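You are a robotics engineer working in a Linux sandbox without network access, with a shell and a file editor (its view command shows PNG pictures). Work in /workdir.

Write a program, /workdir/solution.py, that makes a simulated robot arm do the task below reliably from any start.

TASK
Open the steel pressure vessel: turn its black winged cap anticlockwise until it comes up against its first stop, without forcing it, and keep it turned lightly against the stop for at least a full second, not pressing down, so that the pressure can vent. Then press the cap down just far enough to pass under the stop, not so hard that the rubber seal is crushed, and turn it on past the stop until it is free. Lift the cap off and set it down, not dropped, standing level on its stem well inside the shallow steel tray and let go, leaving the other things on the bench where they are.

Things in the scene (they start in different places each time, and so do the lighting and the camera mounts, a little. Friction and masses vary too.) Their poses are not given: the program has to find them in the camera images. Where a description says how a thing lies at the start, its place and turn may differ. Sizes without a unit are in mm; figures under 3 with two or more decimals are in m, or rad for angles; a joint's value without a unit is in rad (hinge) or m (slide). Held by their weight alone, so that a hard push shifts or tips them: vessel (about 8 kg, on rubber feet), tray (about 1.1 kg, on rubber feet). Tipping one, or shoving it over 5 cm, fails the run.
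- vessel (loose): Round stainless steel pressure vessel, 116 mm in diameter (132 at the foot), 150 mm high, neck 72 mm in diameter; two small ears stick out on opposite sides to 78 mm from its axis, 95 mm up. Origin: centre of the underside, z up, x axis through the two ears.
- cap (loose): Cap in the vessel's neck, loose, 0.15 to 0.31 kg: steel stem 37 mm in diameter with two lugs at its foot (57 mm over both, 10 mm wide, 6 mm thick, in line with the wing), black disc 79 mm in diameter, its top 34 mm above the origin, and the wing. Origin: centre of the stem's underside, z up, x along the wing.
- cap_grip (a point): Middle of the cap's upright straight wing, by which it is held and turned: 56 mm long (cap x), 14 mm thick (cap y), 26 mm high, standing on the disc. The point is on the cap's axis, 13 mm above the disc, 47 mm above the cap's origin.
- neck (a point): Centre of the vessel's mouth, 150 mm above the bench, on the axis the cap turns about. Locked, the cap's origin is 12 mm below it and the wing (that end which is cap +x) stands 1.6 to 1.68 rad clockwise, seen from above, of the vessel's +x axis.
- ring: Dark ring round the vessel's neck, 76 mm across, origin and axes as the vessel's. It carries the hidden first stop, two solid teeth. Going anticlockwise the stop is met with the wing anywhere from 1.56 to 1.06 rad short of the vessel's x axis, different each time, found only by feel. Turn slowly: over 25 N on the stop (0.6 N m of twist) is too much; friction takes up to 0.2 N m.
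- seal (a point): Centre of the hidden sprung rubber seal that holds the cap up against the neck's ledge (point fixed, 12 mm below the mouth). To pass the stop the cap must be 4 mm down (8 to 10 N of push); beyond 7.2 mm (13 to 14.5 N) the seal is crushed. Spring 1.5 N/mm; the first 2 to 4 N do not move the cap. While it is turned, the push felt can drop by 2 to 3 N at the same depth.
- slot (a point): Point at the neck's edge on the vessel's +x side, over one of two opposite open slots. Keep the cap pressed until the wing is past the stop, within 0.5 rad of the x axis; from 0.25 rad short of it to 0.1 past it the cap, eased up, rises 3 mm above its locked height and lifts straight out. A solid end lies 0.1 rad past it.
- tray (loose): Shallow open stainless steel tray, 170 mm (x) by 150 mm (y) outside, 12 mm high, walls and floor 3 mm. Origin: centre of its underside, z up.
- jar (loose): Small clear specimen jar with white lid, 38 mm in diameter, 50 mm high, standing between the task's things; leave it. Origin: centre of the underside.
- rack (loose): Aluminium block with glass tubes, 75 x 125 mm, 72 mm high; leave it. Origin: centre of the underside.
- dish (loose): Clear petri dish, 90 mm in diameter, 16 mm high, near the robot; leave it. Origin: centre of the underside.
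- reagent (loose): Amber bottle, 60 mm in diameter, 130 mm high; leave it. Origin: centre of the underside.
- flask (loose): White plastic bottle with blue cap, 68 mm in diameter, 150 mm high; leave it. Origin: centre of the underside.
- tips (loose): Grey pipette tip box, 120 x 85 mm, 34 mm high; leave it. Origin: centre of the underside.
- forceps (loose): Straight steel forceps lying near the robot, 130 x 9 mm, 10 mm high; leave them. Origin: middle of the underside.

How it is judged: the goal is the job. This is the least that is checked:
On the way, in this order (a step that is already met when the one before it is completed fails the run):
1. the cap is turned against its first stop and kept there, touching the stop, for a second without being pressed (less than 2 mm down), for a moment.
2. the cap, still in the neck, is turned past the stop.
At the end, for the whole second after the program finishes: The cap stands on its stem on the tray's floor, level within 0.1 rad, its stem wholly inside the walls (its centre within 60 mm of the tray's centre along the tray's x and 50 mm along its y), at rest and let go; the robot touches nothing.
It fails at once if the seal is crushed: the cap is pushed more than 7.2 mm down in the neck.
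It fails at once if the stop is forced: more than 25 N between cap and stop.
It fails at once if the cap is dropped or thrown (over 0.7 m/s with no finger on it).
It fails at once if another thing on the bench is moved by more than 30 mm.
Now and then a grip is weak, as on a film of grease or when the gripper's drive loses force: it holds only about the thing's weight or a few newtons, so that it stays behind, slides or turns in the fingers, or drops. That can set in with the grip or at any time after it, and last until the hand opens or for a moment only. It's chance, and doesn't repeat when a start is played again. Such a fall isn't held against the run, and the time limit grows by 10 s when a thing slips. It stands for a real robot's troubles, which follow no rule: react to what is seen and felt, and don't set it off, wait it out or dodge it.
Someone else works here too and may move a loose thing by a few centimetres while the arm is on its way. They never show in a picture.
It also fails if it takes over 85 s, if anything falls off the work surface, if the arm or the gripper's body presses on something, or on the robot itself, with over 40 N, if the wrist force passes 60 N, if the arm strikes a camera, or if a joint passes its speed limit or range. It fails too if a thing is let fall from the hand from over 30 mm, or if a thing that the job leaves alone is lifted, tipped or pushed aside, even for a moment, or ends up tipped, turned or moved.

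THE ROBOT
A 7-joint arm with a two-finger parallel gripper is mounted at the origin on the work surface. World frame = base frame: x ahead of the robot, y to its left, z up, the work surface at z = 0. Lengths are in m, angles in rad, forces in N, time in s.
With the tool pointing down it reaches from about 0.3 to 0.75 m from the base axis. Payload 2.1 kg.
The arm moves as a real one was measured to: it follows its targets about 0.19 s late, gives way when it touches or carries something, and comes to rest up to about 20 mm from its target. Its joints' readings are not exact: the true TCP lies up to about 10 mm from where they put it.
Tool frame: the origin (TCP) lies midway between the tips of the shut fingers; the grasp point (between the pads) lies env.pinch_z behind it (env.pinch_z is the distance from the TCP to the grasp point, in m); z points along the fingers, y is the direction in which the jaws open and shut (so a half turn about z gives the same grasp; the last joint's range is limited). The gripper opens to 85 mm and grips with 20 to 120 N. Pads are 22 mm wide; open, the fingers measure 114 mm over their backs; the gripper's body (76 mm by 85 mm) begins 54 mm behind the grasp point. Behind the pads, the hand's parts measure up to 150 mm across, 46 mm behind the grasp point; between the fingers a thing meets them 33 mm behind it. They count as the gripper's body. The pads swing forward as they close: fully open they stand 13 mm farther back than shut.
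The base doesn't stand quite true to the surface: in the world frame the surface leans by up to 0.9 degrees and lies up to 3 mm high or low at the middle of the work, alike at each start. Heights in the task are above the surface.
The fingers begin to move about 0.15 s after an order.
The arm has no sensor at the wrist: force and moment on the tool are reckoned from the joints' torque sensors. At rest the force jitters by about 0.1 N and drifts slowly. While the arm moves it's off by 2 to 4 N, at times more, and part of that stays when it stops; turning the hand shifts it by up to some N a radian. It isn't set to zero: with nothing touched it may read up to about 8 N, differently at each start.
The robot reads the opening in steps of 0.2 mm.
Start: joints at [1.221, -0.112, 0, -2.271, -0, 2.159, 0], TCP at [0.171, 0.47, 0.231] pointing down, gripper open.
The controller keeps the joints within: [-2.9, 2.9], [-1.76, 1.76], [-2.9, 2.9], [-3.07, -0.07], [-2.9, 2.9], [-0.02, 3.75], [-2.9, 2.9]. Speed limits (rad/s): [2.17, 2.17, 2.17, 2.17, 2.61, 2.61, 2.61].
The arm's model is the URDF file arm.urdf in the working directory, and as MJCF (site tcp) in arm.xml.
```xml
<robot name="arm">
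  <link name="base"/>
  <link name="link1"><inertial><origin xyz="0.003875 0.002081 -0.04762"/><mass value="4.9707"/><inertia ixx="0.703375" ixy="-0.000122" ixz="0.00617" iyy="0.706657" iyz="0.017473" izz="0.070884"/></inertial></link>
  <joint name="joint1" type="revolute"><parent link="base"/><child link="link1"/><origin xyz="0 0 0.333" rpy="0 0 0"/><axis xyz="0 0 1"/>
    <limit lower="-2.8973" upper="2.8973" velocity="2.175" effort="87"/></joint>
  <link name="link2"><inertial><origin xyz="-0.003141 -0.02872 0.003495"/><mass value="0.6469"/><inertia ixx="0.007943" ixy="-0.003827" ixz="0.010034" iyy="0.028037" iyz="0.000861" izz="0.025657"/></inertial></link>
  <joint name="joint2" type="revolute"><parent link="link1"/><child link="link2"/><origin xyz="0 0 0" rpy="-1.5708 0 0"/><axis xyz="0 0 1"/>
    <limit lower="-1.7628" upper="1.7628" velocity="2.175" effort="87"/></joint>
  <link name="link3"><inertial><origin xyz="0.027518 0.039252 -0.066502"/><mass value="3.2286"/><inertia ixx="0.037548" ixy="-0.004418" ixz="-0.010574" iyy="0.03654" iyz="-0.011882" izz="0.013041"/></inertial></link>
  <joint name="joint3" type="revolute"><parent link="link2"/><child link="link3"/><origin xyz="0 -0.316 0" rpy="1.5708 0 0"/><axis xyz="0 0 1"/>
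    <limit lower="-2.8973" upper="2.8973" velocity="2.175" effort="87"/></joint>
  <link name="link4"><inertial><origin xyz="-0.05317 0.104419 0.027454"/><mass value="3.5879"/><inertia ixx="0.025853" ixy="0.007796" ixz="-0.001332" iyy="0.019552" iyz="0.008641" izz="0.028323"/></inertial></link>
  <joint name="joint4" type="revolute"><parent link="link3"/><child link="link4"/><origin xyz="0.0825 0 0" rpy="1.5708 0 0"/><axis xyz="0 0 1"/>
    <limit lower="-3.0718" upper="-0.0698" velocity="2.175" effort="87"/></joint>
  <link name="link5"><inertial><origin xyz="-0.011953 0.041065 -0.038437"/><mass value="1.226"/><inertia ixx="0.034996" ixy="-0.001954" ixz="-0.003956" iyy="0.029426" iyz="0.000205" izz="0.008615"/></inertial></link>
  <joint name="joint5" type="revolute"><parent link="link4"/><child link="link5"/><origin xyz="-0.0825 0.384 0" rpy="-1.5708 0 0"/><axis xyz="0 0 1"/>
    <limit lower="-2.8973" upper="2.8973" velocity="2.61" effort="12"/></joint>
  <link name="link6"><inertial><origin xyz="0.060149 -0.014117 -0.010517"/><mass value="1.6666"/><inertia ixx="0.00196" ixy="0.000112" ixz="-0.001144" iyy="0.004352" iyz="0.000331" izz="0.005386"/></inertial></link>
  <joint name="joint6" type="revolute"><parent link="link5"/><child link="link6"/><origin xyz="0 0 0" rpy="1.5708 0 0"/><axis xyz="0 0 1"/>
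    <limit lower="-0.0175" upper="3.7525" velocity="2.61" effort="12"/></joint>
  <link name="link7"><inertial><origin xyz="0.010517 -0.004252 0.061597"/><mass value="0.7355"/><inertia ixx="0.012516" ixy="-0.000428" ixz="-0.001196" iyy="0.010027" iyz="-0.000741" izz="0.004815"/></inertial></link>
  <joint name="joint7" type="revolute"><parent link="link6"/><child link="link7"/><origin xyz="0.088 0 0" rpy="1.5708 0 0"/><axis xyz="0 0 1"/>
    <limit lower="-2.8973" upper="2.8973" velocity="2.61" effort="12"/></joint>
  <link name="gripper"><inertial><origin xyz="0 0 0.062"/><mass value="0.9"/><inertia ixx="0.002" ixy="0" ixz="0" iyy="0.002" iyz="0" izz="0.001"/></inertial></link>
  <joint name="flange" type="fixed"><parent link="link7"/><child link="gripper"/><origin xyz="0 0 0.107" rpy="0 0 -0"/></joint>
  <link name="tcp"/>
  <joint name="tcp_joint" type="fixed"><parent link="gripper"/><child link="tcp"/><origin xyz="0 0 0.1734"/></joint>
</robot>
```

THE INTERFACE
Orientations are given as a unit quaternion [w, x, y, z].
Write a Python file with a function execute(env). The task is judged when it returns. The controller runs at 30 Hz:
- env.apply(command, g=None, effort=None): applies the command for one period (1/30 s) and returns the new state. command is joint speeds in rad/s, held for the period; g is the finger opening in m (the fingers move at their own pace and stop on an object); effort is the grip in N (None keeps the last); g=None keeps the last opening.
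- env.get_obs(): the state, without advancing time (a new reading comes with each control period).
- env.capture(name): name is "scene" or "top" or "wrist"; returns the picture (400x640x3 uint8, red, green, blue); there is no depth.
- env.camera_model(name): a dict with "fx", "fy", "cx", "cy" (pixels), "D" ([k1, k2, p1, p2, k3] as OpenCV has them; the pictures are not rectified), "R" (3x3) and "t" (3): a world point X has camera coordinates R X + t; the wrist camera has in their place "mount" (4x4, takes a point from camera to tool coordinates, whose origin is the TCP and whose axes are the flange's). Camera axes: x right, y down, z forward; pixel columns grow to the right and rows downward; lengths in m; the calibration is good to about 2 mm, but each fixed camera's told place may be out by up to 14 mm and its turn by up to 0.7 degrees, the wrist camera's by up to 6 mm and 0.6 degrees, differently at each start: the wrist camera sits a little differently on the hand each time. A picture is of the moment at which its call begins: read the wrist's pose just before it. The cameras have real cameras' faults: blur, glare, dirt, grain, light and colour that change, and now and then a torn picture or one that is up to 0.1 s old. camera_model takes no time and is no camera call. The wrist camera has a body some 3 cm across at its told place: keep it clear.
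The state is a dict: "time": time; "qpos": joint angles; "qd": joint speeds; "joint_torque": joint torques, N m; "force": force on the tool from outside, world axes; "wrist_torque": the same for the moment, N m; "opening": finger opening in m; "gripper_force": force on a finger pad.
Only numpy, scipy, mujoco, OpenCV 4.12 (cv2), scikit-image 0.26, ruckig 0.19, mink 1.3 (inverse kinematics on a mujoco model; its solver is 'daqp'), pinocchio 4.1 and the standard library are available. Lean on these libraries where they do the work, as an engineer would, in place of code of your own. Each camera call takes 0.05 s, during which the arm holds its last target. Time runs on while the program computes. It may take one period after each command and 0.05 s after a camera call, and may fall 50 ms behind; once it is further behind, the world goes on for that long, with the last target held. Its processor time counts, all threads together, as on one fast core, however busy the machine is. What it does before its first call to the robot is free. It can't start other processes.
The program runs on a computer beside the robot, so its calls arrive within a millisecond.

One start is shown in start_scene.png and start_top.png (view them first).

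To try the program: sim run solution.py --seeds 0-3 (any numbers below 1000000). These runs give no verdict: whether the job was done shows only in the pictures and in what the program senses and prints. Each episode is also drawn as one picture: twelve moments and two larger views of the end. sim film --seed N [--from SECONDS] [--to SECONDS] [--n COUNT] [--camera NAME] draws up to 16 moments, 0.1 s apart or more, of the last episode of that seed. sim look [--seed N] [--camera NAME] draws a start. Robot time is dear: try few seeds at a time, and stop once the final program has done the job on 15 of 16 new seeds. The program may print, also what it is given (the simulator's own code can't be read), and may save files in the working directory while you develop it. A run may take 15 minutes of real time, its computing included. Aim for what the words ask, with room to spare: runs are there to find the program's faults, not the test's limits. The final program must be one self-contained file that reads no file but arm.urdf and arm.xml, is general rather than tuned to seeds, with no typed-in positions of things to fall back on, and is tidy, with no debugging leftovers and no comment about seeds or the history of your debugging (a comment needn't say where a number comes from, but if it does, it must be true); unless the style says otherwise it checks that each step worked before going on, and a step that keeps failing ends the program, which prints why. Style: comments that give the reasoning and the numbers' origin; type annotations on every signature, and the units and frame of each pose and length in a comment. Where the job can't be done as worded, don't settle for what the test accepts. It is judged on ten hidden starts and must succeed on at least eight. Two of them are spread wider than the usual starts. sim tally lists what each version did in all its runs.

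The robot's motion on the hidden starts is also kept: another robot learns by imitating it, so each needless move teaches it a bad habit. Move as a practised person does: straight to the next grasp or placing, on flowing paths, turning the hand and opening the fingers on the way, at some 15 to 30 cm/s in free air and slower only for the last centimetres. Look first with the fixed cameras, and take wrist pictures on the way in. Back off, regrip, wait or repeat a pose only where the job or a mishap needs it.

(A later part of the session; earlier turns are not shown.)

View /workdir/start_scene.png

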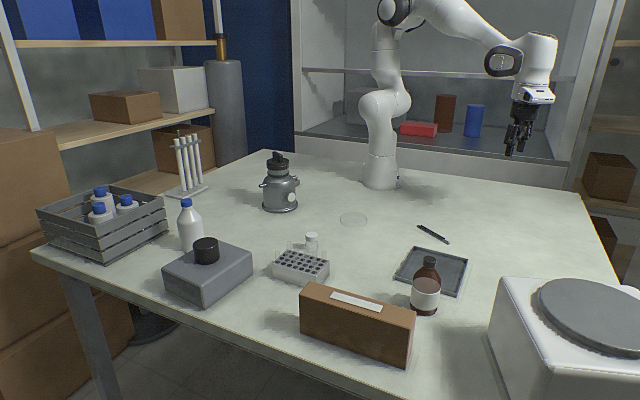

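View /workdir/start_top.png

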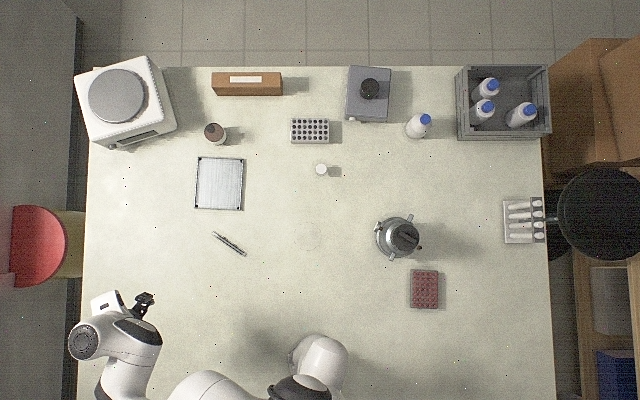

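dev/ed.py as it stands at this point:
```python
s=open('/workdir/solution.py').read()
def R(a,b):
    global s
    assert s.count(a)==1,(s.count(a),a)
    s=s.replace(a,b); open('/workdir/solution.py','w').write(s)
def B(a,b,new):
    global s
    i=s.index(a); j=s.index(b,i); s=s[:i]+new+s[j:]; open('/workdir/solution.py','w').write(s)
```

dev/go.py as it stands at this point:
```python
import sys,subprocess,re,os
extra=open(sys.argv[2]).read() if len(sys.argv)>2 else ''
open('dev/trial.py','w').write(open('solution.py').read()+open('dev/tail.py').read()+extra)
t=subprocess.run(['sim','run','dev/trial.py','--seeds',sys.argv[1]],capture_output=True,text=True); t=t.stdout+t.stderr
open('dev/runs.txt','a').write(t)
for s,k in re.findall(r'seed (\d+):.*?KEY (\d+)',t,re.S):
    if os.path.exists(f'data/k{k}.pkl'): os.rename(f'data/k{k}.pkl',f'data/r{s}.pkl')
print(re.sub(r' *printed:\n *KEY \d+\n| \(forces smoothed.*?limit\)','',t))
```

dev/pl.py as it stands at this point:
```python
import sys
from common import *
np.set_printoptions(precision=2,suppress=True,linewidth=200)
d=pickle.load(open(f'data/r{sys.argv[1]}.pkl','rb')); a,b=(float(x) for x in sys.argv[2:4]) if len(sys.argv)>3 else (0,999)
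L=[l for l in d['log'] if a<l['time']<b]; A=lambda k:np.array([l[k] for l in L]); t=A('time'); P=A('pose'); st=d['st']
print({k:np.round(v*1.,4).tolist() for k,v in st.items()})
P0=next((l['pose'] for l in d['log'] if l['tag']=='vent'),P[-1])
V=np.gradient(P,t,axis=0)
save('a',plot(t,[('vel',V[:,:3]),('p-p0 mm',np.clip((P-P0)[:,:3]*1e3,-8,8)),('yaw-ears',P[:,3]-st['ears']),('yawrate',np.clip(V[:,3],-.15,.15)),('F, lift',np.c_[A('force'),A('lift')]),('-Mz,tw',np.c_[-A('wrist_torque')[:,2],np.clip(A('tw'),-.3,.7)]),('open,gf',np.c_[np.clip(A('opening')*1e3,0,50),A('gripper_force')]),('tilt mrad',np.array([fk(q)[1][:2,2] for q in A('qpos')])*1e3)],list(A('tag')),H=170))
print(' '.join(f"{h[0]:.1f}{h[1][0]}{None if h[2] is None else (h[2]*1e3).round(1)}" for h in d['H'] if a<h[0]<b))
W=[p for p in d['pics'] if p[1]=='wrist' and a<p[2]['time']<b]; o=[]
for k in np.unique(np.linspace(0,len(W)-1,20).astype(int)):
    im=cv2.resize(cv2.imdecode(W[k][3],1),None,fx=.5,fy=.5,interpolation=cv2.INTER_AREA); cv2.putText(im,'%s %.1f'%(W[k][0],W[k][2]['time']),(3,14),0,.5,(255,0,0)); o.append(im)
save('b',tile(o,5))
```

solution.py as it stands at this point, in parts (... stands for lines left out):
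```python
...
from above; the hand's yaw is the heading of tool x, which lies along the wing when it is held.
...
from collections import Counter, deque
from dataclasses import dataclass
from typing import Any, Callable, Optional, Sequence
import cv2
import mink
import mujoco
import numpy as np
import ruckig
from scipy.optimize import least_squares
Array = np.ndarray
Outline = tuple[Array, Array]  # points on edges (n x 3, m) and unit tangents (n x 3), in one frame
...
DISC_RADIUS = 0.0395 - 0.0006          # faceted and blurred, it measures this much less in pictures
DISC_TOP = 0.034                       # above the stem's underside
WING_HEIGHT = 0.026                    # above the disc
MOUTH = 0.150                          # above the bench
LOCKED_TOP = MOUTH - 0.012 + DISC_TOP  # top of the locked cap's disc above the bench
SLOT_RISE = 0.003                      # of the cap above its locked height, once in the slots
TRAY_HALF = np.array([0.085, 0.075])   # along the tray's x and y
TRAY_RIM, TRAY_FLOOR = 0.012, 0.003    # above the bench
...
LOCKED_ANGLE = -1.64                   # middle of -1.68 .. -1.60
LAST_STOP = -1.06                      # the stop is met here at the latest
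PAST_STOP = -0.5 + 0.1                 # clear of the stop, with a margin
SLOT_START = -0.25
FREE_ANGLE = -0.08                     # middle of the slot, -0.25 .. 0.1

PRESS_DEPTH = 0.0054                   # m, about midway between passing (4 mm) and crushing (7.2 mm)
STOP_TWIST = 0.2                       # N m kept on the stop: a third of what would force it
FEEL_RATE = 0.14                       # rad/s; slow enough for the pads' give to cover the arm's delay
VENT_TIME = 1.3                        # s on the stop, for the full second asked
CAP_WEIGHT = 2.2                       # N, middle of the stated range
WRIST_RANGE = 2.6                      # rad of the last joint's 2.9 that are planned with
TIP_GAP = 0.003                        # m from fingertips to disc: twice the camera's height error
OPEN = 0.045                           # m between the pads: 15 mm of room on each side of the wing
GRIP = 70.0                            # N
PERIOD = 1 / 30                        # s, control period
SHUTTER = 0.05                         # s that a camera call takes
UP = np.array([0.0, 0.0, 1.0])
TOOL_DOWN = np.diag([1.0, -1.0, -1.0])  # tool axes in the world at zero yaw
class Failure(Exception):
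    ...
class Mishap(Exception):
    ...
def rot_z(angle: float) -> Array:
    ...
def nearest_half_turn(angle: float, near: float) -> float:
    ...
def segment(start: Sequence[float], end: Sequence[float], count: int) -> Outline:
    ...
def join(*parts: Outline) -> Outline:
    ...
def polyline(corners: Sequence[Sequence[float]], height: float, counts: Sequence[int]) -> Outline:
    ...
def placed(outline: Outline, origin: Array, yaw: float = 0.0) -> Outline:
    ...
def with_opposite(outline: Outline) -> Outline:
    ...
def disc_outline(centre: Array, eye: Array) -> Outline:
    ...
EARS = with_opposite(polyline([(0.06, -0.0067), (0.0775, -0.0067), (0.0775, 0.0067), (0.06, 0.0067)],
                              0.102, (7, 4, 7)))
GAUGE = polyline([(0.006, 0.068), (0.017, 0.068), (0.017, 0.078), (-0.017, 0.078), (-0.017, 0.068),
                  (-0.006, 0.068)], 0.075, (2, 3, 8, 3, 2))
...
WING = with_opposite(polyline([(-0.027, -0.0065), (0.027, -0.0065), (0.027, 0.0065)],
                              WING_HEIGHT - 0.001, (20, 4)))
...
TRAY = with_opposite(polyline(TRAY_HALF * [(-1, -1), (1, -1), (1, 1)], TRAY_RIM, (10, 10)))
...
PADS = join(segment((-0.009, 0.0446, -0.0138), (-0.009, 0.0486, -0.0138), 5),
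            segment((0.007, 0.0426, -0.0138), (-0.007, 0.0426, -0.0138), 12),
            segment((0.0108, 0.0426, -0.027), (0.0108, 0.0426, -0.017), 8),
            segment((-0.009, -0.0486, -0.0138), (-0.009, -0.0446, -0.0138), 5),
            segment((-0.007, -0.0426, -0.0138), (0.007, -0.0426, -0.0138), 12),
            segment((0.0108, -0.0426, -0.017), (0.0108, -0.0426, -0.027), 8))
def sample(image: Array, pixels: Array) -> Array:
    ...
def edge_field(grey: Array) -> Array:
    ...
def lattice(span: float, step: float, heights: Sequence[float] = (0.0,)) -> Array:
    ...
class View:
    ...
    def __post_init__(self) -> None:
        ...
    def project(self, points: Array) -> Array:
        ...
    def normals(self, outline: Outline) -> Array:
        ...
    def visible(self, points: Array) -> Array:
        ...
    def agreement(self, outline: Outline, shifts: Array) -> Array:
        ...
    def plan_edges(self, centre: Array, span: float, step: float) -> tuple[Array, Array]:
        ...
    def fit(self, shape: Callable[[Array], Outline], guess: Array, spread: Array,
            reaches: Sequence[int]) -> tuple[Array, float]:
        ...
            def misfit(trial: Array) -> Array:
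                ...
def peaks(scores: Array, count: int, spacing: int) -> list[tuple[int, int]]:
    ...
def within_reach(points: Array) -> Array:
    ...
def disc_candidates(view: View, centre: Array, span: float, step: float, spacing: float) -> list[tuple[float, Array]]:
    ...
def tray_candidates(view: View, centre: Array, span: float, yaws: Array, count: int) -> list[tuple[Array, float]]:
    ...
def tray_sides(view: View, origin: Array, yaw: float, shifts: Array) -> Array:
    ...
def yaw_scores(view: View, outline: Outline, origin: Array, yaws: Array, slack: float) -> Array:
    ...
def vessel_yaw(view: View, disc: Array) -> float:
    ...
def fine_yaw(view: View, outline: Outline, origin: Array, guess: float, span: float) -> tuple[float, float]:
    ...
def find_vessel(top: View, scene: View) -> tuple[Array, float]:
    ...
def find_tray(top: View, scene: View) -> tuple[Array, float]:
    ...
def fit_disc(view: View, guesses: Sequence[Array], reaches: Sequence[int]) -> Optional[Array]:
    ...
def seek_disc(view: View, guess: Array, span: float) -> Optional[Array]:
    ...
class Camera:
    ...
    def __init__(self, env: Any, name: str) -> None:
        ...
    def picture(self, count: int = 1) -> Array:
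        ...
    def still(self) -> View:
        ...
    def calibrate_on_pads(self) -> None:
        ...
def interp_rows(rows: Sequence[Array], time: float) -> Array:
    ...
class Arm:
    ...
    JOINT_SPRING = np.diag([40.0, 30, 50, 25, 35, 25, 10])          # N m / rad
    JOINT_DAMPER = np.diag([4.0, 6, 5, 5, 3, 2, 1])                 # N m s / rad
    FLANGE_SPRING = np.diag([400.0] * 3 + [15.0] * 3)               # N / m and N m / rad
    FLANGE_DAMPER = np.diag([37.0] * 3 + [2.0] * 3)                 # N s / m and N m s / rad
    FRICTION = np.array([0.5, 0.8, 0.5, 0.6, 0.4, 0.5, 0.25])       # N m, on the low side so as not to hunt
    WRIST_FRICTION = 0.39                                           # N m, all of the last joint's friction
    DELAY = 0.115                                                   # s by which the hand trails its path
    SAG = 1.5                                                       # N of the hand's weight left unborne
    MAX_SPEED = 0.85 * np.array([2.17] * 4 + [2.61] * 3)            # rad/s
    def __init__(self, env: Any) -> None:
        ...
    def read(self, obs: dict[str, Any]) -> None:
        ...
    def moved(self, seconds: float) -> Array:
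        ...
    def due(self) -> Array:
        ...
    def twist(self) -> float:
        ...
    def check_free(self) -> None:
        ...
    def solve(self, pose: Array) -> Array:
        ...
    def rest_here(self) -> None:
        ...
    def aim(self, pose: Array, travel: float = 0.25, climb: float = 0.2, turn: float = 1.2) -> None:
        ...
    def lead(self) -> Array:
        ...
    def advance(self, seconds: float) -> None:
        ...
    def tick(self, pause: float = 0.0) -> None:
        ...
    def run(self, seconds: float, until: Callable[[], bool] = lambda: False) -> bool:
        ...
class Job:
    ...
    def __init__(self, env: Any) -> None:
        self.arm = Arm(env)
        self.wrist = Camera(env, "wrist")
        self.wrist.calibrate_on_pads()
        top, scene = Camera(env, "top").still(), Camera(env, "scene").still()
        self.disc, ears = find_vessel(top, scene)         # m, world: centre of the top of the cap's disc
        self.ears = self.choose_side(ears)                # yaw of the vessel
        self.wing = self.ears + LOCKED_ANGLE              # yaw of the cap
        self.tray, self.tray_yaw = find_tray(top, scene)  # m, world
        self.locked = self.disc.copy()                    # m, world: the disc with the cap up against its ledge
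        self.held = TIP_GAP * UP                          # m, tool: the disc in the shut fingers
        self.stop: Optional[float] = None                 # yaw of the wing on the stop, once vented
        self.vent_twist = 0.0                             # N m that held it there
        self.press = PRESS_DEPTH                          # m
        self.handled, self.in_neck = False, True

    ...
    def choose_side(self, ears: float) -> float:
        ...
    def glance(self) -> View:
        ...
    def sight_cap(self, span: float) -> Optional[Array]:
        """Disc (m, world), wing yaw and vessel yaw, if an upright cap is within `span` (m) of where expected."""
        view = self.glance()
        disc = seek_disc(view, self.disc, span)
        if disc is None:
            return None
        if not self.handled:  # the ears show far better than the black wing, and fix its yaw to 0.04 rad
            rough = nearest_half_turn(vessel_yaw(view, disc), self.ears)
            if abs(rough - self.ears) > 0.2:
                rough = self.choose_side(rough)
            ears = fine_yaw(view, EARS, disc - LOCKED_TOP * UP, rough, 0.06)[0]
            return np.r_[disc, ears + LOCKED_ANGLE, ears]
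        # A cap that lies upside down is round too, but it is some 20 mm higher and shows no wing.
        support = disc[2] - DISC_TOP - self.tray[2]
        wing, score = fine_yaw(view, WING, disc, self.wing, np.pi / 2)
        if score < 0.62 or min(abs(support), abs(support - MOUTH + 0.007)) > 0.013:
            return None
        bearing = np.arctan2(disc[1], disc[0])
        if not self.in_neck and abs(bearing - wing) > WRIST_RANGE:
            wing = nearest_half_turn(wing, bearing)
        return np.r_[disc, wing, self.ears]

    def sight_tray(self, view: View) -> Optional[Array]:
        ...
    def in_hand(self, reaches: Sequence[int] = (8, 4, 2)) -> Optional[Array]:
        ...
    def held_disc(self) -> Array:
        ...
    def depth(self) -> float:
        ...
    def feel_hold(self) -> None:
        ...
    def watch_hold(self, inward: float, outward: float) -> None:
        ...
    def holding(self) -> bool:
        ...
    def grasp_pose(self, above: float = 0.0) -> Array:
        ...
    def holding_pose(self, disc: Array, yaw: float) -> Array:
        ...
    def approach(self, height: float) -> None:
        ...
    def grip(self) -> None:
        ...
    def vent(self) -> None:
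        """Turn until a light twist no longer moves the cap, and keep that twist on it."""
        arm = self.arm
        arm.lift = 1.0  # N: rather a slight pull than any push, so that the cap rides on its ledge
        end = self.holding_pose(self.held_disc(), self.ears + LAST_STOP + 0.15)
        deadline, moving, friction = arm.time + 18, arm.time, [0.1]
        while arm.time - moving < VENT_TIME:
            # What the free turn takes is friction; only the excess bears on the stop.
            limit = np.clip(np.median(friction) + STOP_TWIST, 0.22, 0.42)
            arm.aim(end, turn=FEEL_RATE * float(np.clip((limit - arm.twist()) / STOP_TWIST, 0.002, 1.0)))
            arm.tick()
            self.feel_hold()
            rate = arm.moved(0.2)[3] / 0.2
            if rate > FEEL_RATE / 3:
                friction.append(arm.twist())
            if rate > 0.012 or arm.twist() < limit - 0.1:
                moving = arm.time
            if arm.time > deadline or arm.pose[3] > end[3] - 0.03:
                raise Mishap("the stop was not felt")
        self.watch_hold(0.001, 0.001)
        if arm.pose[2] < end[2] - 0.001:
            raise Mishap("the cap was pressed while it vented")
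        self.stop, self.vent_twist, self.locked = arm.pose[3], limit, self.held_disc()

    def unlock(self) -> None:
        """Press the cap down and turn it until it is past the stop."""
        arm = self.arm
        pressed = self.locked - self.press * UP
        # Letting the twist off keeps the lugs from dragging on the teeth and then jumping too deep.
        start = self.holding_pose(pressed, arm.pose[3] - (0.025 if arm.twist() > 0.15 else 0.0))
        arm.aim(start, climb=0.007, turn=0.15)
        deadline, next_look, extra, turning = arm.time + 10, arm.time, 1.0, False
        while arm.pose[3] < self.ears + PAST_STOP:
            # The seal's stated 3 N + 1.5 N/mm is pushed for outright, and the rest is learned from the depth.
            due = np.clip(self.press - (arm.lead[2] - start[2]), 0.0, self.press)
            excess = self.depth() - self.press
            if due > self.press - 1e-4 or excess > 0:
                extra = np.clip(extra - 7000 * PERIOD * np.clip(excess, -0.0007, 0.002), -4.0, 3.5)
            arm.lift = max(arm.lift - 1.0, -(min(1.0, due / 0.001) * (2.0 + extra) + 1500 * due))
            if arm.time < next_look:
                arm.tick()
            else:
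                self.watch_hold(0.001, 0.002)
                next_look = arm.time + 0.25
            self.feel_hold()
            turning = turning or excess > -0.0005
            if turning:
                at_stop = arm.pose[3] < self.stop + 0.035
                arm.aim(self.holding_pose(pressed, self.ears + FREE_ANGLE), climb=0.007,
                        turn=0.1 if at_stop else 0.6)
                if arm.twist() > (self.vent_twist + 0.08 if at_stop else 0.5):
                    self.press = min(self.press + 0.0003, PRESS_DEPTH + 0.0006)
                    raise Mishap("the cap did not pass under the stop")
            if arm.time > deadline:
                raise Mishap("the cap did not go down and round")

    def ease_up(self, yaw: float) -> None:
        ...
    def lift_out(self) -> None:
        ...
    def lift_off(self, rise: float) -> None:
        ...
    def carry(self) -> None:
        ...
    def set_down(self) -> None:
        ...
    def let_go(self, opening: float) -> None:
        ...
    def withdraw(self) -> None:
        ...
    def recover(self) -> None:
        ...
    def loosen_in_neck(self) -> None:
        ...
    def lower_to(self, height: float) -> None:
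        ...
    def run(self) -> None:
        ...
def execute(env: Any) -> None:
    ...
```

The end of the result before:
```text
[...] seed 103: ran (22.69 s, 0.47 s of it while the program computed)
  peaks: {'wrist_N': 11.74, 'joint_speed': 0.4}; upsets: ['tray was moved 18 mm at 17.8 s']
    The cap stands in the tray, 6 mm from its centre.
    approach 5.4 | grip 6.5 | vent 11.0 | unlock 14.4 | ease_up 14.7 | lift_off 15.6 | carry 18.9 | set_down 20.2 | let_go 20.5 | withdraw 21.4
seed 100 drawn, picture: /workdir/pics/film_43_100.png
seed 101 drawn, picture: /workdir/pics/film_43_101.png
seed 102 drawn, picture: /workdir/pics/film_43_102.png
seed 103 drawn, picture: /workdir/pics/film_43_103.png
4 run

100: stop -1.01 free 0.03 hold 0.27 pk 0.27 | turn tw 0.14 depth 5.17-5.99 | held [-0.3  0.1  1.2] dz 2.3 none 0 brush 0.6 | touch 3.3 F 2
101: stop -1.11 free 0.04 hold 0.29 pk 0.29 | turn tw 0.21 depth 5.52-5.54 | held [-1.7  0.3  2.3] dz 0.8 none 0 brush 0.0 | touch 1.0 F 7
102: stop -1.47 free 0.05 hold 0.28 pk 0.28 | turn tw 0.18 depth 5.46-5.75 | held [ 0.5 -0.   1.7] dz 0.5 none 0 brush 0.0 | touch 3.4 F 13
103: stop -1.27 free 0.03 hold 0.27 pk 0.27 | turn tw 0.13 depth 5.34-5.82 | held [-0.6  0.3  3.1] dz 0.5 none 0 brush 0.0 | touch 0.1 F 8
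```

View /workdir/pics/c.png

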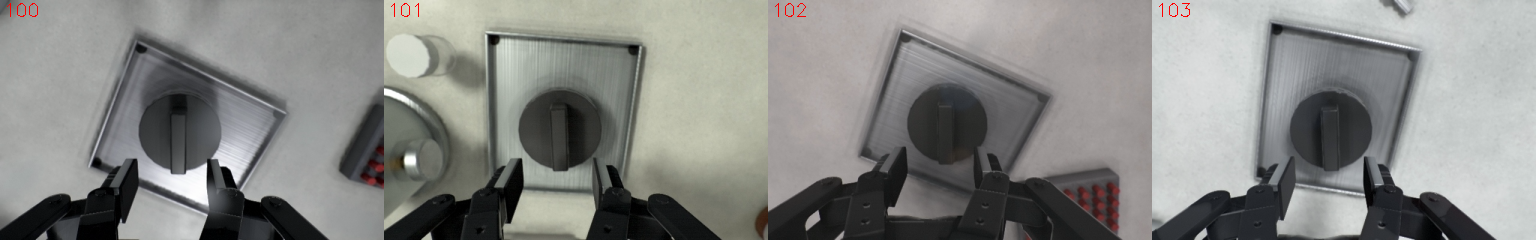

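```bash
cd /workdir; python3 - <<'E'
import sys; sys.path.insert(0,'dev')
from ed import R,B
R("TIP_GAP = 0.003 ","TIP_GAP = 0.004 ")
R("LAST_STOP + 0.15","LAST_STOP + 0.25")
R("= arm.pose[3], limit, self.held_disc()\n","""= arm.pose[3], limit, self.held_disc()
        print(f"Vented on the stop, {self.ears - self.stop:.2f} rad short of the slots, with {arm.twist():.2f} N m.")
""")
R("""                raise Mishap("the cap did not go down and round")
""","""                raise Mishap("the cap did not go down and round")
        print(f"Past the stop, pressed {1000 * deepest:.1f} mm at most.")
""")
R("        deadline, next_look, extra, turning = arm.time + 10, arm.time, 1.0, False\n","        deadline, next_look, turning = arm.time + 10, arm.time, False\n        preload, deepest = 3.0, 0.0  # N, m\n")
R("            # The seal's stated 3 N + 1.5 N/mm is pushed for outright, and the rest is learned from the depth.\n","            # The spring's force is pushed for outright; its preload, and friction, are learned from the depth.\n")
R("            excess = self.depth() - self.press\n","            excess, deepest = self.depth() - self.press, max(deepest, self.depth())\n")
R("extra = np.clip(extra - 7000 * PERIOD * np.clip(excess, -0.0007, 0.002), -4.0, 3.5)","preload = np.clip(preload - 7000 * PERIOD * np.clip(excess, -0.0007, 0.002), -2.0, 5.5)")
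R("* (2.0 + extra) + 1500 * due","* preload + SEAL_SPRING * due")
R("CAP_WEIGHT = 2.2 ","SEAL_SPRING = 1500.0                   # N/m, as stated\nCAP_WEIGHT = 2.2 ")
R("                at_stop = arm.pose[3] < self.stop + 0.035\n","                at_stop = arm.pose[3] < self.stop + 0.035  # slowly until the lugs have proved to pass\n")
R("        self.handled, self.in_neck = False, True\n","        self.handled = False                              # whether the cap has been gripped yet\n        self.in_neck = True\n")
R("""        # A cap that lies upside down is round too, but it is some 20 mm higher and shows no wing.
        support = disc[2] - DISC_TOP - self.tray[2]
""","""        # It must stand on the bench or in the mouth: upside down it is some 20 mm higher and shows no wing.
        support = disc[2] - DISC_TOP - self.tray[2]  # m from the bench up to the stem's foot
""")
E
cat > dev/inj_all.py <<'E'

_ap=_Env.apply
def _ap2(s,c,g=None,f=None):
    t=s.e.get_obs()['time']
    if _tag[0]=='carry' and not hasattr(s,'t0'): s.t0=t+1.6
    if hasattr(s,'t0') and 0<t-s.t0<.15: g=.018
    return _ap(s,c,g,f)
_Env.apply=_ap2
_i0=Job.__init__
def _i1(s,e):
    _i0(s,e); s.disc=s.disc+[.03,.035,0]; s.locked=s.disc.copy(); s.press=.0035; s.ears+=.25; s.wing+=.25
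Job.__init__=_i1
E
sed -i 's/t+1.6/t+1.25/' dev/inj_all.py; python3 dev/go.py 7 dev/inj_all.py; python3 dev/pl.py 7 >/dev/null; sed -n '1,/^class Arm/p' solution.py; awk 'length>120' solution.py
```

View /workdir/pics/a.png

```text
seed 7: ran (27.73 s, 0.47 s of it while the program computed)
  peaks: {'wrist_N': 8.28, 'joint_speed': 0.36}
    Vented on the stop, 1.36 rad short of the slots, with 0.25 N m.
    Past the stop, pressed 4.1 mm at most.
      ! carry 16.3 the cap fell from the fingers
    Gripping again at 16.3 s: the cap fell from the fingers.
      ! grip 19.5 the hand did not get down round the wing
    Gripping again at 19.5 s: the hand did not get down round the wing.
      ! approach 26.3 the wrist camera got no steady sight of an upright cap
      ! recover 26.3 the wrist camera got no steady sight of an upright cap
    Gave up: the wrist camera got no steady sight of an upright cap.
    approach 5.2 | grip 6.2 | vent 10.1 | unlock 13.3 | ease_up 13.5 | lift_off 14.5 | carry 16.3 | approach 19.3 | recover 19.3 | grip 19.5 | approach 26.3 | recover 26.3
seed 7 drawn, picture: /workdir/pics/film_44_7.png
1 run

"""Vent and open the pressure vessel, then stand its cap in the tray.

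Units: m, rad, s, N and N m unless a comment says otherwise.
Frames: "world" is the robot's base frame as the joint readings give it; "tool" has its origin at
the TCP, z along the fingers and y across the jaws. A "yaw" is a turn about world z, anticlockwise
from above; the hand's yaw is the heading of tool x, which lies along the wing when it is held.

The fixed cameras find the vessel and the tray to a few centimetres. The wrist camera, calibrated on
the fingertips, tracks each on the way in. The force reading wanders by more than the margin between
"passes the stop" and "crushes the seal", so the depth is taken from the joint readings instead, while
the wrist camera watches for the cap sliding in the fingers.
"""
from collections import Counter, deque
from dataclasses import dataclass
from typing import Any, Callable, Optional, Sequence

import cv2
import mink
import mujoco
import numpy as np
import ruckig
from scipy.optimize import least_squares

Array = np.ndarray
Outline = tuple[Array, Array]  # points on edges (n x 3, m) and unit tangents (n x 3), in one frame

# Sizes from the task description, m.
DISC_RADIUS = 0.0395 - 0.0006          # faceted and blurred, it measures this much less in pictures
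DISC_TOP = 0.034                       # above the stem's underside
WING_HEIGHT = 0.026                    # above the disc
MOUTH = 0.150                          # above the bench
LOCKED_TOP = MOUTH - 0.012 + DISC_TOP  # top of the locked cap's disc above the bench
SLOT_RISE = 0.003                      # of the cap above its locked height, once in the slots
TRAY_HALF = np.array([0.085, 0.075])   # along the tray's x and y
TRAY_RIM, TRAY_FLOOR = 0.012, 0.003    # above the bench

# Angles of the wing from the vessel's x axis, rad, from the task description.
LOCKED_ANGLE = -1.64                   # middle of -1.68 .. -1.60
LAST_STOP = -1.06                      # the stop is met here at the latest
PAST_STOP = -0.5 + 0.1                 # clear of the stop, with a margin
SLOT_START = -0.25
FREE_ANGLE = -0.08                     # middle of the slot, -0.25 .. 0.1

PRESS_DEPTH = 0.0054                   # m, about midway between passing (4 mm) and crushing (7.2 mm)
STOP_TWIST = 0.2                       # N m kept on the stop: a third of what would force it
FEEL_RATE = 0.14                       # rad/s; slow enough for the pads' give to cover the arm's delay
VENT_TIME = 1.3                        # s on the stop, for the full second asked
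SEAL_SPRING = 1500.0                   # N/m, as stated
CAP_WEIGHT = 2.2                       # N, middle of the stated range
WRIST_RANGE = 2.6                      # rad of the last joint's 2.9 that are planned with
TIP_GAP = 0.004                        # m from fingertips to disc: twice the camera's height error
OPEN = 0.045                           # m between the pads: 15 mm of room on each side of the wing
GRIP = 70.0                            # N
PERIOD = 1 / 30                        # s, control period
SHUTTER = 0.05                         # s that a camera call takes
UP = np.array([0.0, 0.0, 1.0])
TOOL_DOWN = np.diag([1.0, -1.0, -1.0])  # tool axes in the world at zero yaw


class Failure(Exception):
    """The job cannot go on."""


class Mishap(Exception):
    """A step went wrong in a way that a fresh grip may put right."""


# ---------------------------------------------------------------------------------------------------
# Outlines of the things
# ---------------------------------------------------------------------------------------------------

def rot_z(angle: float) -> Array:
    """Rotation matrix about z."""
    c, s = np.cos(angle), np.sin(angle)
    return np.array([[c, -s, 0.0], [s, c, 0.0], [0.0, 0.0, 1.0]])


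def nearest_half_turn(angle: float, near: float) -> float:
    """The angle + k pi closest to `near`: wing, ears, tray and jaws all repeat each half turn."""
    return angle + np.pi * round((near - angle) / np.pi)


def segment(start: Sequence[float], end: Sequence[float], count: int) -> Outline:
    """A straight edge between two points (m), sampled evenly."""
    span = np.subtract(end, start)
    points = start + np.outer((np.arange(count) + 0.5) / count, span)
    return points, np.tile(span / np.linalg.norm(span), (count, 1))


def join(*parts: Outline) -> Outline:
    """Several outlines as one."""
    return np.vstack([p[0] for p in parts]), np.vstack([p[1] for p in parts])


def polyline(corners: Sequence[Sequence[float]], height: float, counts: Sequence[int]) -> Outline:
    """Level edges through the corners (x, y; m) at the given z (m)."""
    return join(*[segment((*a, height), (*b, height), n) for a, b, n in zip(corners, corners[1:], counts)])


def placed(outline: Outline, origin: Array, yaw: float = 0.0) -> Outline:
    """The outline turned about z, then moved to `origin` (m, in the frame wanted)."""
    turn = rot_z(yaw).T
    return outline[0] @ turn + origin, outline[1] @ turn


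def with_opposite(outline: Outline) -> Outline:
    """The outline and its twin half a turn away."""
    return join(outline, placed(outline, np.zeros(3), np.pi))


def disc_outline(centre: Array, eye: Array) -> Outline:
    """Silhouette of the level disc whose top is at `centre`, seen from `eye` (both m, world)."""
    angles = np.linspace(0, 2 * np.pi, 90, endpoint=False)
    outward = np.c_[np.cos(angles), np.sin(angles), np.zeros_like(angles)]
    # Where the disc's wall faces the camera its lower rim is the silhouette, elsewhere its upper one.
    drop = np.where(outward @ (eye - centre) > DISC_RADIUS, 0.008, 0.001)
    return centre + DISC_RADIUS * outward - np.outer(drop, UP), np.cross(UP, outward)


# Vessel frame, m. The ears' width and the gauge on the +y side were measured in wrist pictures.
EARS = with_opposite(polyline([(0.06, -0.0067), (0.0775, -0.0067), (0.0775, 0.0067), (0.06, 0.0067)],
                              0.102, (7, 4, 7)))
GAUGE = polyline([(0.006, 0.068), (0.017, 0.068), (0.017, 0.078), (-0.017, 0.078), (-0.017, 0.068),
                  (-0.006, 0.068)], 0.075, (2, 3, 8, 3, 2))
# Cap axes, m from the centre of the disc's top: the top edges of the wing, inside their bevel.
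WING = with_opposite(polyline([(-0.027, -0.0065), (0.027, -0.0065), (0.027, 0.0065)],
                              WING_HEIGHT - 0.001, (20, 4)))
# Tray frame, m: ten points on each of the four sides.
TRAY = with_opposite(polyline(TRAY_HALF * [(-1, -1), (1, -1), (1, 1)], TRAY_RIM, (10, 10)))
# Tool frame, m: the silhouette of the fully open pads without their rounded corners. The stated
# sizes were refined to the mean of wrist pictures taken with many different mounts.
PADS = join(segment((-0.009, 0.0446, -0.0138), (-0.009, 0.0486, -0.0138), 5),
            segment((0.007, 0.0426, -0.0138), (-0.007, 0.0426, -0.0138), 12),
            segment((0.0108, 0.0426, -0.027), (0.0108, 0.0426, -0.017), 8),
            segment((-0.009, -0.0486, -0.0138), (-0.009, -0.0446, -0.0138), 5),
            segment((-0.007, -0.0426, -0.0138), (0.007, -0.0426, -0.0138), 12),
            segment((0.0108, -0.0426, -0.017), (0.0108, -0.0426, -0.027), 8))


# ---------------------------------------------------------------------------------------------------
# Seeing
# ---------------------------------------------------------------------------------------------------

def sample(image: Array, pixels: Array) -> Array:
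    """Bilinear look-up at (a x b x 2) pixel positions; zero outside the picture."""
    return cv2.remap(image, pixels.astype(np.float32), None, cv2.INTER_LINEAR)


def edge_field(grey: Array) -> Array:
    """Gradient directions, near unit length on any clear edge and near zero on grain.

    Working on the logarithm and saturating the length makes matching independent of the lighting.
    """
    log = np.log(grey + 10)
    dx, dy = cv2.Sobel(log, -1, 1, 0, scale=1 / 8), cv2.Sobel(log, -1, 0, 1, scale=1 / 8)
    length = cv2.magnitude(dx, dy)
    length += max(0.008, 2 * float(np.median(length[::4, ::4])))
    return cv2.merge([dx / length, dy / length])


def lattice(span: float, step: float, heights: Sequence[float] = (0.0,)) -> Array:
    """Trial shifts (n x 3, m) out to +-span in x and y, at each of the heights."""
    ticks = np.arange(-span, span + step / 2, step)
    return np.stack(np.meshgrid(ticks, ticks, heights), -1).reshape(-1, 3)


@dataclass
class View:
    """An undistorted picture and the place it was taken from."""

    grey: Array                   # float32, 0 .. 255
    lens: Array                   # 3 x 3 camera matrix, pixels
    pose: Array                   # 4 x 4, camera to world, m
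    tool: Optional[Array] = None  # 4 x 4, tool to world, m; wrist pictures only
    opening: float = 0.0          # m between the pads; wrist pictures only

    def __post_init__(self) -> None:
        self.eye = self.pose[:3, 3]  # m, world
        self.edges = edge_field(self.grey)

    def project(self, points: Array) -> Array:
        """Pixels of points (m, world)."""
        rays = (points - self.eye) @ (self.pose[:3, :3] @ self.lens.T)
        return rays[..., :2] / np.maximum(rays[..., 2:], 1e-3)

    def normals(self, outline: Outline) -> Array:
        """Unit normals in the picture; outward for an outline running anticlockwise as seen."""
        along = self.project(outline[0] + 1e-4 * outline[1]) - self.project(outline[0])
        return np.c_[-along[:, 1], along[:, 0]] / (np.linalg.norm(along, axis=1, keepdims=True) + 1e-12)

    def visible(self, points: Array) -> Array:
        """Which points (m, world) lie inside the picture and not behind the fingers."""
        pixels = self.project(points)
        seen = np.all((pixels > 4) & (pixels < np.subtract(self.grey.shape[::-1], 5)), axis=1)
        if self.tool is not None:
            local, eye = ((p - self.tool[:3, 3]) @ self.tool[:3, :3] for p in (points, self.eye))
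            for face in (-0.013, 0.0, 0.013):  # m, tool x: where the rays cross the fingers' slab
                share = (face - eye[0]) / np.maximum(local[:, 0] - eye[0], 1e-6)
                _, y, z = (eye + share[:, None] * (local - eye)).T
                outside = np.abs(y) - self.opening / 2
                finger = (z < 0.002) & (outside > -0.003) & (outside < 0.016)
                linkage = (z < -0.04) & (outside > -0.008)
                seen &= ~((share < 1) & (finger | linkage))
        return seen

    def agreement(self, outline: Outline, shifts: Array) -> Array:
        """Edge strength (-1 .. 1, shifts x points) across the outline moved by each shift (m, world)."""
        return np.sum(sample(self.edges, self.project(shifts[:, None] + outline[0])) * self.normals(outline), -1)

    def plan_edges(self, centre: Array, span: float, step: float) -> tuple[Array, Array]:
        """Edge field of the level square centre +- span as seen from above, and its points (m, world)."""
        points = centre + lattice(span, step)
        side = round(len(points) ** 0.5)
        cells_to_pixels = self.lens @ self.pose[:3, :3].T @ np.c_[step * np.eye(3, 2), points[0] - self.eye]
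        plan = cv2.warpPerspective(self.grey, cells_to_pixels, (side, side), borderMode=cv2.BORDER_REPLICATE,
                                   flags=cv2.INTER_LINEAR | cv2.WARP_INVERSE_MAP)
        edges, points = edge_field(plan), points.reshape(side, side, 3)
        if self.tool is not None:  # blank out the fingers
            coarse = points[::4, ::4]
            seen = self.visible(coarse.reshape(-1, 3)).reshape(coarse.shape[:2])
            edges *= cv2.resize(seen.astype(np.float32), (side, side))[..., None]
        return edges, points

    def fit(self, shape: Callable[[Array], Outline], guess: Array, spread: Array,
            reaches: Sequence[int]) -> tuple[Array, float]:
        """Fit a dark shape's parameters to the edges within each reach (pixels) in turn.

        `spread` is how far each parameter is expected to lie from the guess. Also returns the share
        of the outline that ends up on an edge.
        """
        values = guess
        for reach in reaches:
            outline = shape(values)
            pixels, normals = self.project(outline[0]), self.normals(outline)
            offsets = np.arange(-reach - 0.5, reach + 0.6, 0.25)
            profiles = sample(self.grey, pixels[:, None] + offsets[:, None] * normals[:, None])
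            # Going outward, the shape's own edge is the one that most multiplies the brightness reached
            # so far; brighter edges behind it count for little. The steepest point there locates it.
            reached = np.log(np.maximum.accumulate(profiles, axis=1) + 10)
            own = (reached[:, 4:] - reached[:, :-4]).argmax(1)
            rises = (profiles[:, 4:] - profiles[:, :-4]) * (np.abs(np.arange(len(offsets) - 4) - own[:, None]) <= 5)
            found = pixels + offsets[2 + rises.argmax(1), None] * normals
            clear = rises.max(1) > 1.5  # grey levels per pixel

            def misfit(trial: Array) -> Array:
                across = np.sum((self.project(shape(trial)[0]) - found) * normals, axis=1)
                return np.r_[across * clear, (trial - guess) / spread]

            result = least_squares(misfit, values, loss="soft_l1", f_scale=0.4, x_scale=spread, max_nfev=12)
            values = result.x
        return values, float(np.mean(clear & (np.abs(result.fun[:len(clear)]) < 1.2)))


def peaks(scores: Array, count: int, spacing: int) -> list[tuple[int, int]]:
    """Row and column of the best scores that lie more than `spacing` cells apart."""
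    scores, found = scores.copy(), []
    for _ in range(count):
        column, row = cv2.minMaxLoc(scores)[3]
        found.append((row, column))
        cv2.circle(scores, (column, row), spacing, -1.0, cv2.FILLED)
    return found


def within_reach(points: Array) -> Array:
    """Which points (m, world) lie in the arm's 0.3 to 0.75 m reach, give or take the cameras' error."""
    radius = np.hypot(points[..., 0], points[..., 1])
    return (radius > 0.25) & (radius < 0.82)


def disc_candidates(view: View, centre: Array, span: float, step: float, spacing: float) -> list[tuple[float, Array]]:
    """Score and place of the best dark circles of the disc's size in the level square centre +- span.

    They are sought every `step` and lie `spacing` apart or more; all in m, world.
    """
    edges, points = view.plan_edges(centre, span, step)
    ticks = step * np.arange(-round(0.048 / step), round(0.048 / step) + 1)
    x, y = np.meshgrid(ticks, ticks)
    ring = np.exp(-0.5 * ((np.hypot(x, y) - DISC_RADIUS) / 0.002) ** 2)
    ring /= ring.sum() * DISC_RADIUS
    scores = cv2.filter2D(edges[..., 0], -1, ring * x) + cv2.filter2D(edges[..., 1], -1, ring * y)
    scores *= within_reach(points)
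    return [(float(scores[p]), points[p]) for p in peaks(scores, 4, round(spacing / step))]


def tray_candidates(view: View, centre: Array, span: float, yaws: Array, count: int) -> list[tuple[Array, float]]:
    """Origin (m, world) and yaw of rectangles of the tray's size on the bench, within centre +- span."""
    step = 0.003
    edges, points = view.plan_edges(centre + TRAY_RIM * UP, span, step)
    # Squared as a complex number a gradient loses its sign: steel may be lighter or darker than the bench.
    doubled = (edges[..., 0] + 1j * edges[..., 1]) ** 2
    cells = lattice(40 * step, step).reshape(81, 81, 3)
    scores = []
    for yaw in yaws:
        beyond = np.abs(cells @ rot_z(yaw))[..., :2] - (TRAY_HALF - 0.002)
        wall = np.exp(-0.5 * (beyond.max(-1) / step) ** 2)
        kernel = wall * np.sign(beyond[..., 0] - beyond[..., 1]) / wall.sum()
        aligned = (doubled * np.complex64(np.exp(-2j * yaw))).real
        scores.append(cv2.filter2D(aligned, -1, kernel, borderType=cv2.BORDER_CONSTANT))
    scores = np.stack(scores, -1)
    return [(points[p] - TRAY_RIM * UP, float(yaws[scores[p].argmax()]))
            for p in peaks(scores.max(-1) * within_reach(points), count, 15)]


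def tray_sides(view: View, origin: Array, yaw: float, shifts: Array) -> Array:
    """Edge strength of the tray's four sides, weakest first, at the best of the shifts (m, world)."""
    sides = np.abs(view.agreement(placed(TRAY, origin, yaw), shifts)).reshape(len(shifts), 4, -1).mean(2)
    return np.sort(sides[sides.sum(1).argmax()])


def yaw_scores(view: View, outline: Outline, origin: Array, yaws: Array, slack: float) -> Array:
    """Edge strength of an outline at each yaw, its origin (m, world) being out by up to `slack` (m)."""
    turned = join(*[placed(outline, origin, yaw) for yaw in yaws])
    strength = np.abs(view.agreement(turned, lattice(slack, slack / 2)))
    return strength.reshape(len(strength), len(yaws), -1).mean(2).max(0)


def vessel_yaw(view: View, disc: Array) -> float:
    """Rough yaw of the vessel (modulo pi) under the locked disc (m, world).

    Gauge and valve look much like the ears from afar, so the gauge and the wing vote too.
    """
    yaws, foot = np.arange(-np.pi / 2, np.pi / 2, 0.04), disc - LOCKED_TOP * UP
    gauge = np.maximum(*(yaw_scores(view, GAUGE, foot, yaws + side, 0.002) for side in (0.0, np.pi)))
    scores = (0.5 * yaw_scores(view, EARS, foot, yaws, 0.002) + 0.25 * gauge
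              + 0.25 * yaw_scores(view, WING, disc, yaws + LOCKED_ANGLE, 0.001))
    return float(yaws[scores.argmax()])


def fine_yaw(view: View, outline: Outline, origin: Array, guess: float, span: float) -> tuple[float, float]:
    """Best yaw within guess +- span of an outline at `origin` (m, world), and its score."""
    for step in (0.03, 0.006):
        yaws = guess + np.arange(-span, span + step / 2, step)
        scores = yaw_scores(view, outline, origin, yaws, 0.0016)
        guess, span = float(yaws[scores.argmax()]), step
    return guess, float(scores.max())


def find_vessel(top: View, scene: View) -> tuple[Array, float]:
    """Centre of the locked disc's top (m, world) and the vessel's yaw, from the fixed cameras."""
    rated = []
    for roundness, disc in disc_candidates(top, LOCKED_TOP * UP, 0.86, 0.003, 0.06):
        # Knobs and bottles are round from above too; only the vessel has its flanks in the side view.
        aside = np.cross(UP, disc - scene.eye)
        aside /= np.linalg.norm(aside)
        flanks = with_opposite(join(segment(0.058 * aside + 0.015 * UP, 0.058 * aside + 0.095 * UP, 10),
                                    segment(0.038 * aside + 0.13 * UP, 0.038 * aside + 0.17 * UP, 6)))
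        side_on = np.abs(scene.agreement(placed(flanks, disc - LOCKED_TOP * UP), lattice(0.045, 0.003)))
        rated.append((roundness + side_on.mean(1).max(), disc))
    score, disc = max(rated, key=lambda entry: entry[0])
    if score < 1.1:
        raise Failure("the fixed cameras do not show the vessel")
    return disc, vessel_yaw(top, disc)


def find_tray(top: View, scene: View) -> tuple[Array, float]:
    """The tray's origin (m, world) and yaw: the rectangle whose four sides both fixed cameras see."""
    rated = []
    yaws = np.linspace(-np.pi / 2, np.pi / 2, 30, endpoint=False)
    for origin, yaw in tray_candidates(top, top.eye * [1, 1, 0], 0.66, yaws, 10):
        sides = (tray_sides(top, origin, yaw, lattice(0.003, 0.0015))
                 + tray_sides(scene, origin, yaw, lattice(0.048, 0.004)))
        rated.append((sides.mean() + sides[0], origin, yaw))
    score, origin, yaw = max(rated, key=lambda entry: entry[0])
    if score < 1.4:
        raise Failure("the fixed cameras do not show the tray")
    return origin, yaw


def fit_disc(view: View, guesses: Sequence[Array], reaches: Sequence[int]) -> Optional[Array]:
    """Centre of the disc's top (m, world), from the guess whose outline fits best; None if none fits."""
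    best, best_share = None, 0.6  # the disc gets 0.8 or more of its outline on edges, other rims 0.5
    for guess in guesses:
        outline = disc_outline(guess, view.eye)
        seen = view.visible(outline[0])
        if seen.mean() < 0.4:
            continue
        rim = outline[0][seen], outline[1][seen]
        shift, share = view.fit(lambda s: placed(rim, s), np.zeros(3), np.full(3, 0.02), reaches)
        if share > best_share:
            best, best_share = guess + shift, share
        if share > 0.8:
            break
    return best


def seek_disc(view: View, guess: Array, span: float) -> Optional[Array]:
    """As fit_disc, for one guess (m, world) that may be out by `span` (m) sideways."""
    # From some heights the neck and the vessel's body look just as large and round, so try several.
    candidates = disc_candidates(view, guess, span + 0.045, 0.0015, 0.008)
    return fit_disc(view, [place for _, place in candidates], (6, 3, 2))


class Camera:
    """One of the three cameras."""

    def __init__(self, env: Any, name: str) -> None:
        self.env, self.name = env, name
        model = env.camera_model(name)
        self.lens = np.array([[model["fx"], 0, model["cx"]], [0, model["fy"], model["cy"]], [0, 0, 1.0]])
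        self.maps = cv2.initUndistortRectifyMap(self.lens, np.asarray(model["D"]), None, self.lens,
                                                (640, 400), cv2.CV_32FC1)
        # 4 x 4, m: camera to tool for the wrist camera, camera to world for the fixed ones.
        self.mount = (np.array(model["mount"]) if "mount" in model
                      else np.linalg.inv(np.r_[np.c_[model["R"], model["t"]], [[0, 0, 0, 1]]]))

    def picture(self, count: int = 1) -> Array:
        """An undistorted grey picture; the median of three outvotes a torn one and thins the grain."""
        shots = [cv2.cvtColor(self.env.capture(self.name), cv2.COLOR_RGB2GRAY) for _ in range(count)]
        grey = (np.median(shots, axis=0) if count > 1 else shots[0]).astype(np.float32)
        grey = cv2.remap(grey, *self.maps, cv2.INTER_LINEAR, borderMode=cv2.BORDER_REPLICATE)
        return cv2.GaussianBlur(grey, (0, 0), 0.8)

    def still(self) -> View:
        """A view of things at rest, in the frame that the camera is mounted in."""
        return View(self.picture(3), self.lens, self.mount)

    def calibrate_on_pads(self) -> None:
        """Correct the wrist camera's mount (told to 6 mm) so that the open pads appear where they are."""
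        view = self.still()
        shifts = lattice(0.008, 0.001, np.arange(-0.008, 0.009, 0.002))
        rough = shifts[view.agreement(PADS, shifts).mean(1).argmax()]
        values, share = view.fit(lambda v: placed(PADS, v[:3], v[3]), np.r_[rough, 0.0],
                                 np.array([0.01, 0.01, 0.01, 0.005]), (5, 3))
        if share < 0.6:
            raise Failure("the wrist camera does not show the fingertips")
        error = np.eye(4)
        error[:3, :3], error[:3, 3] = rot_z(values[3]), values[:3]
        self.mount = np.linalg.inv(error) @ self.mount


# ---------------------------------------------------------------------------------------------------
# Moving
# ---------------------------------------------------------------------------------------------------

def interp_rows(rows: Sequence[Array], time: float) -> Array:
    """Interpolate between rows that each begin with their time (s)."""
    times, *columns = np.transpose(rows)
    return np.array([np.interp(time, times, column) for column in columns])


class Arm:
```

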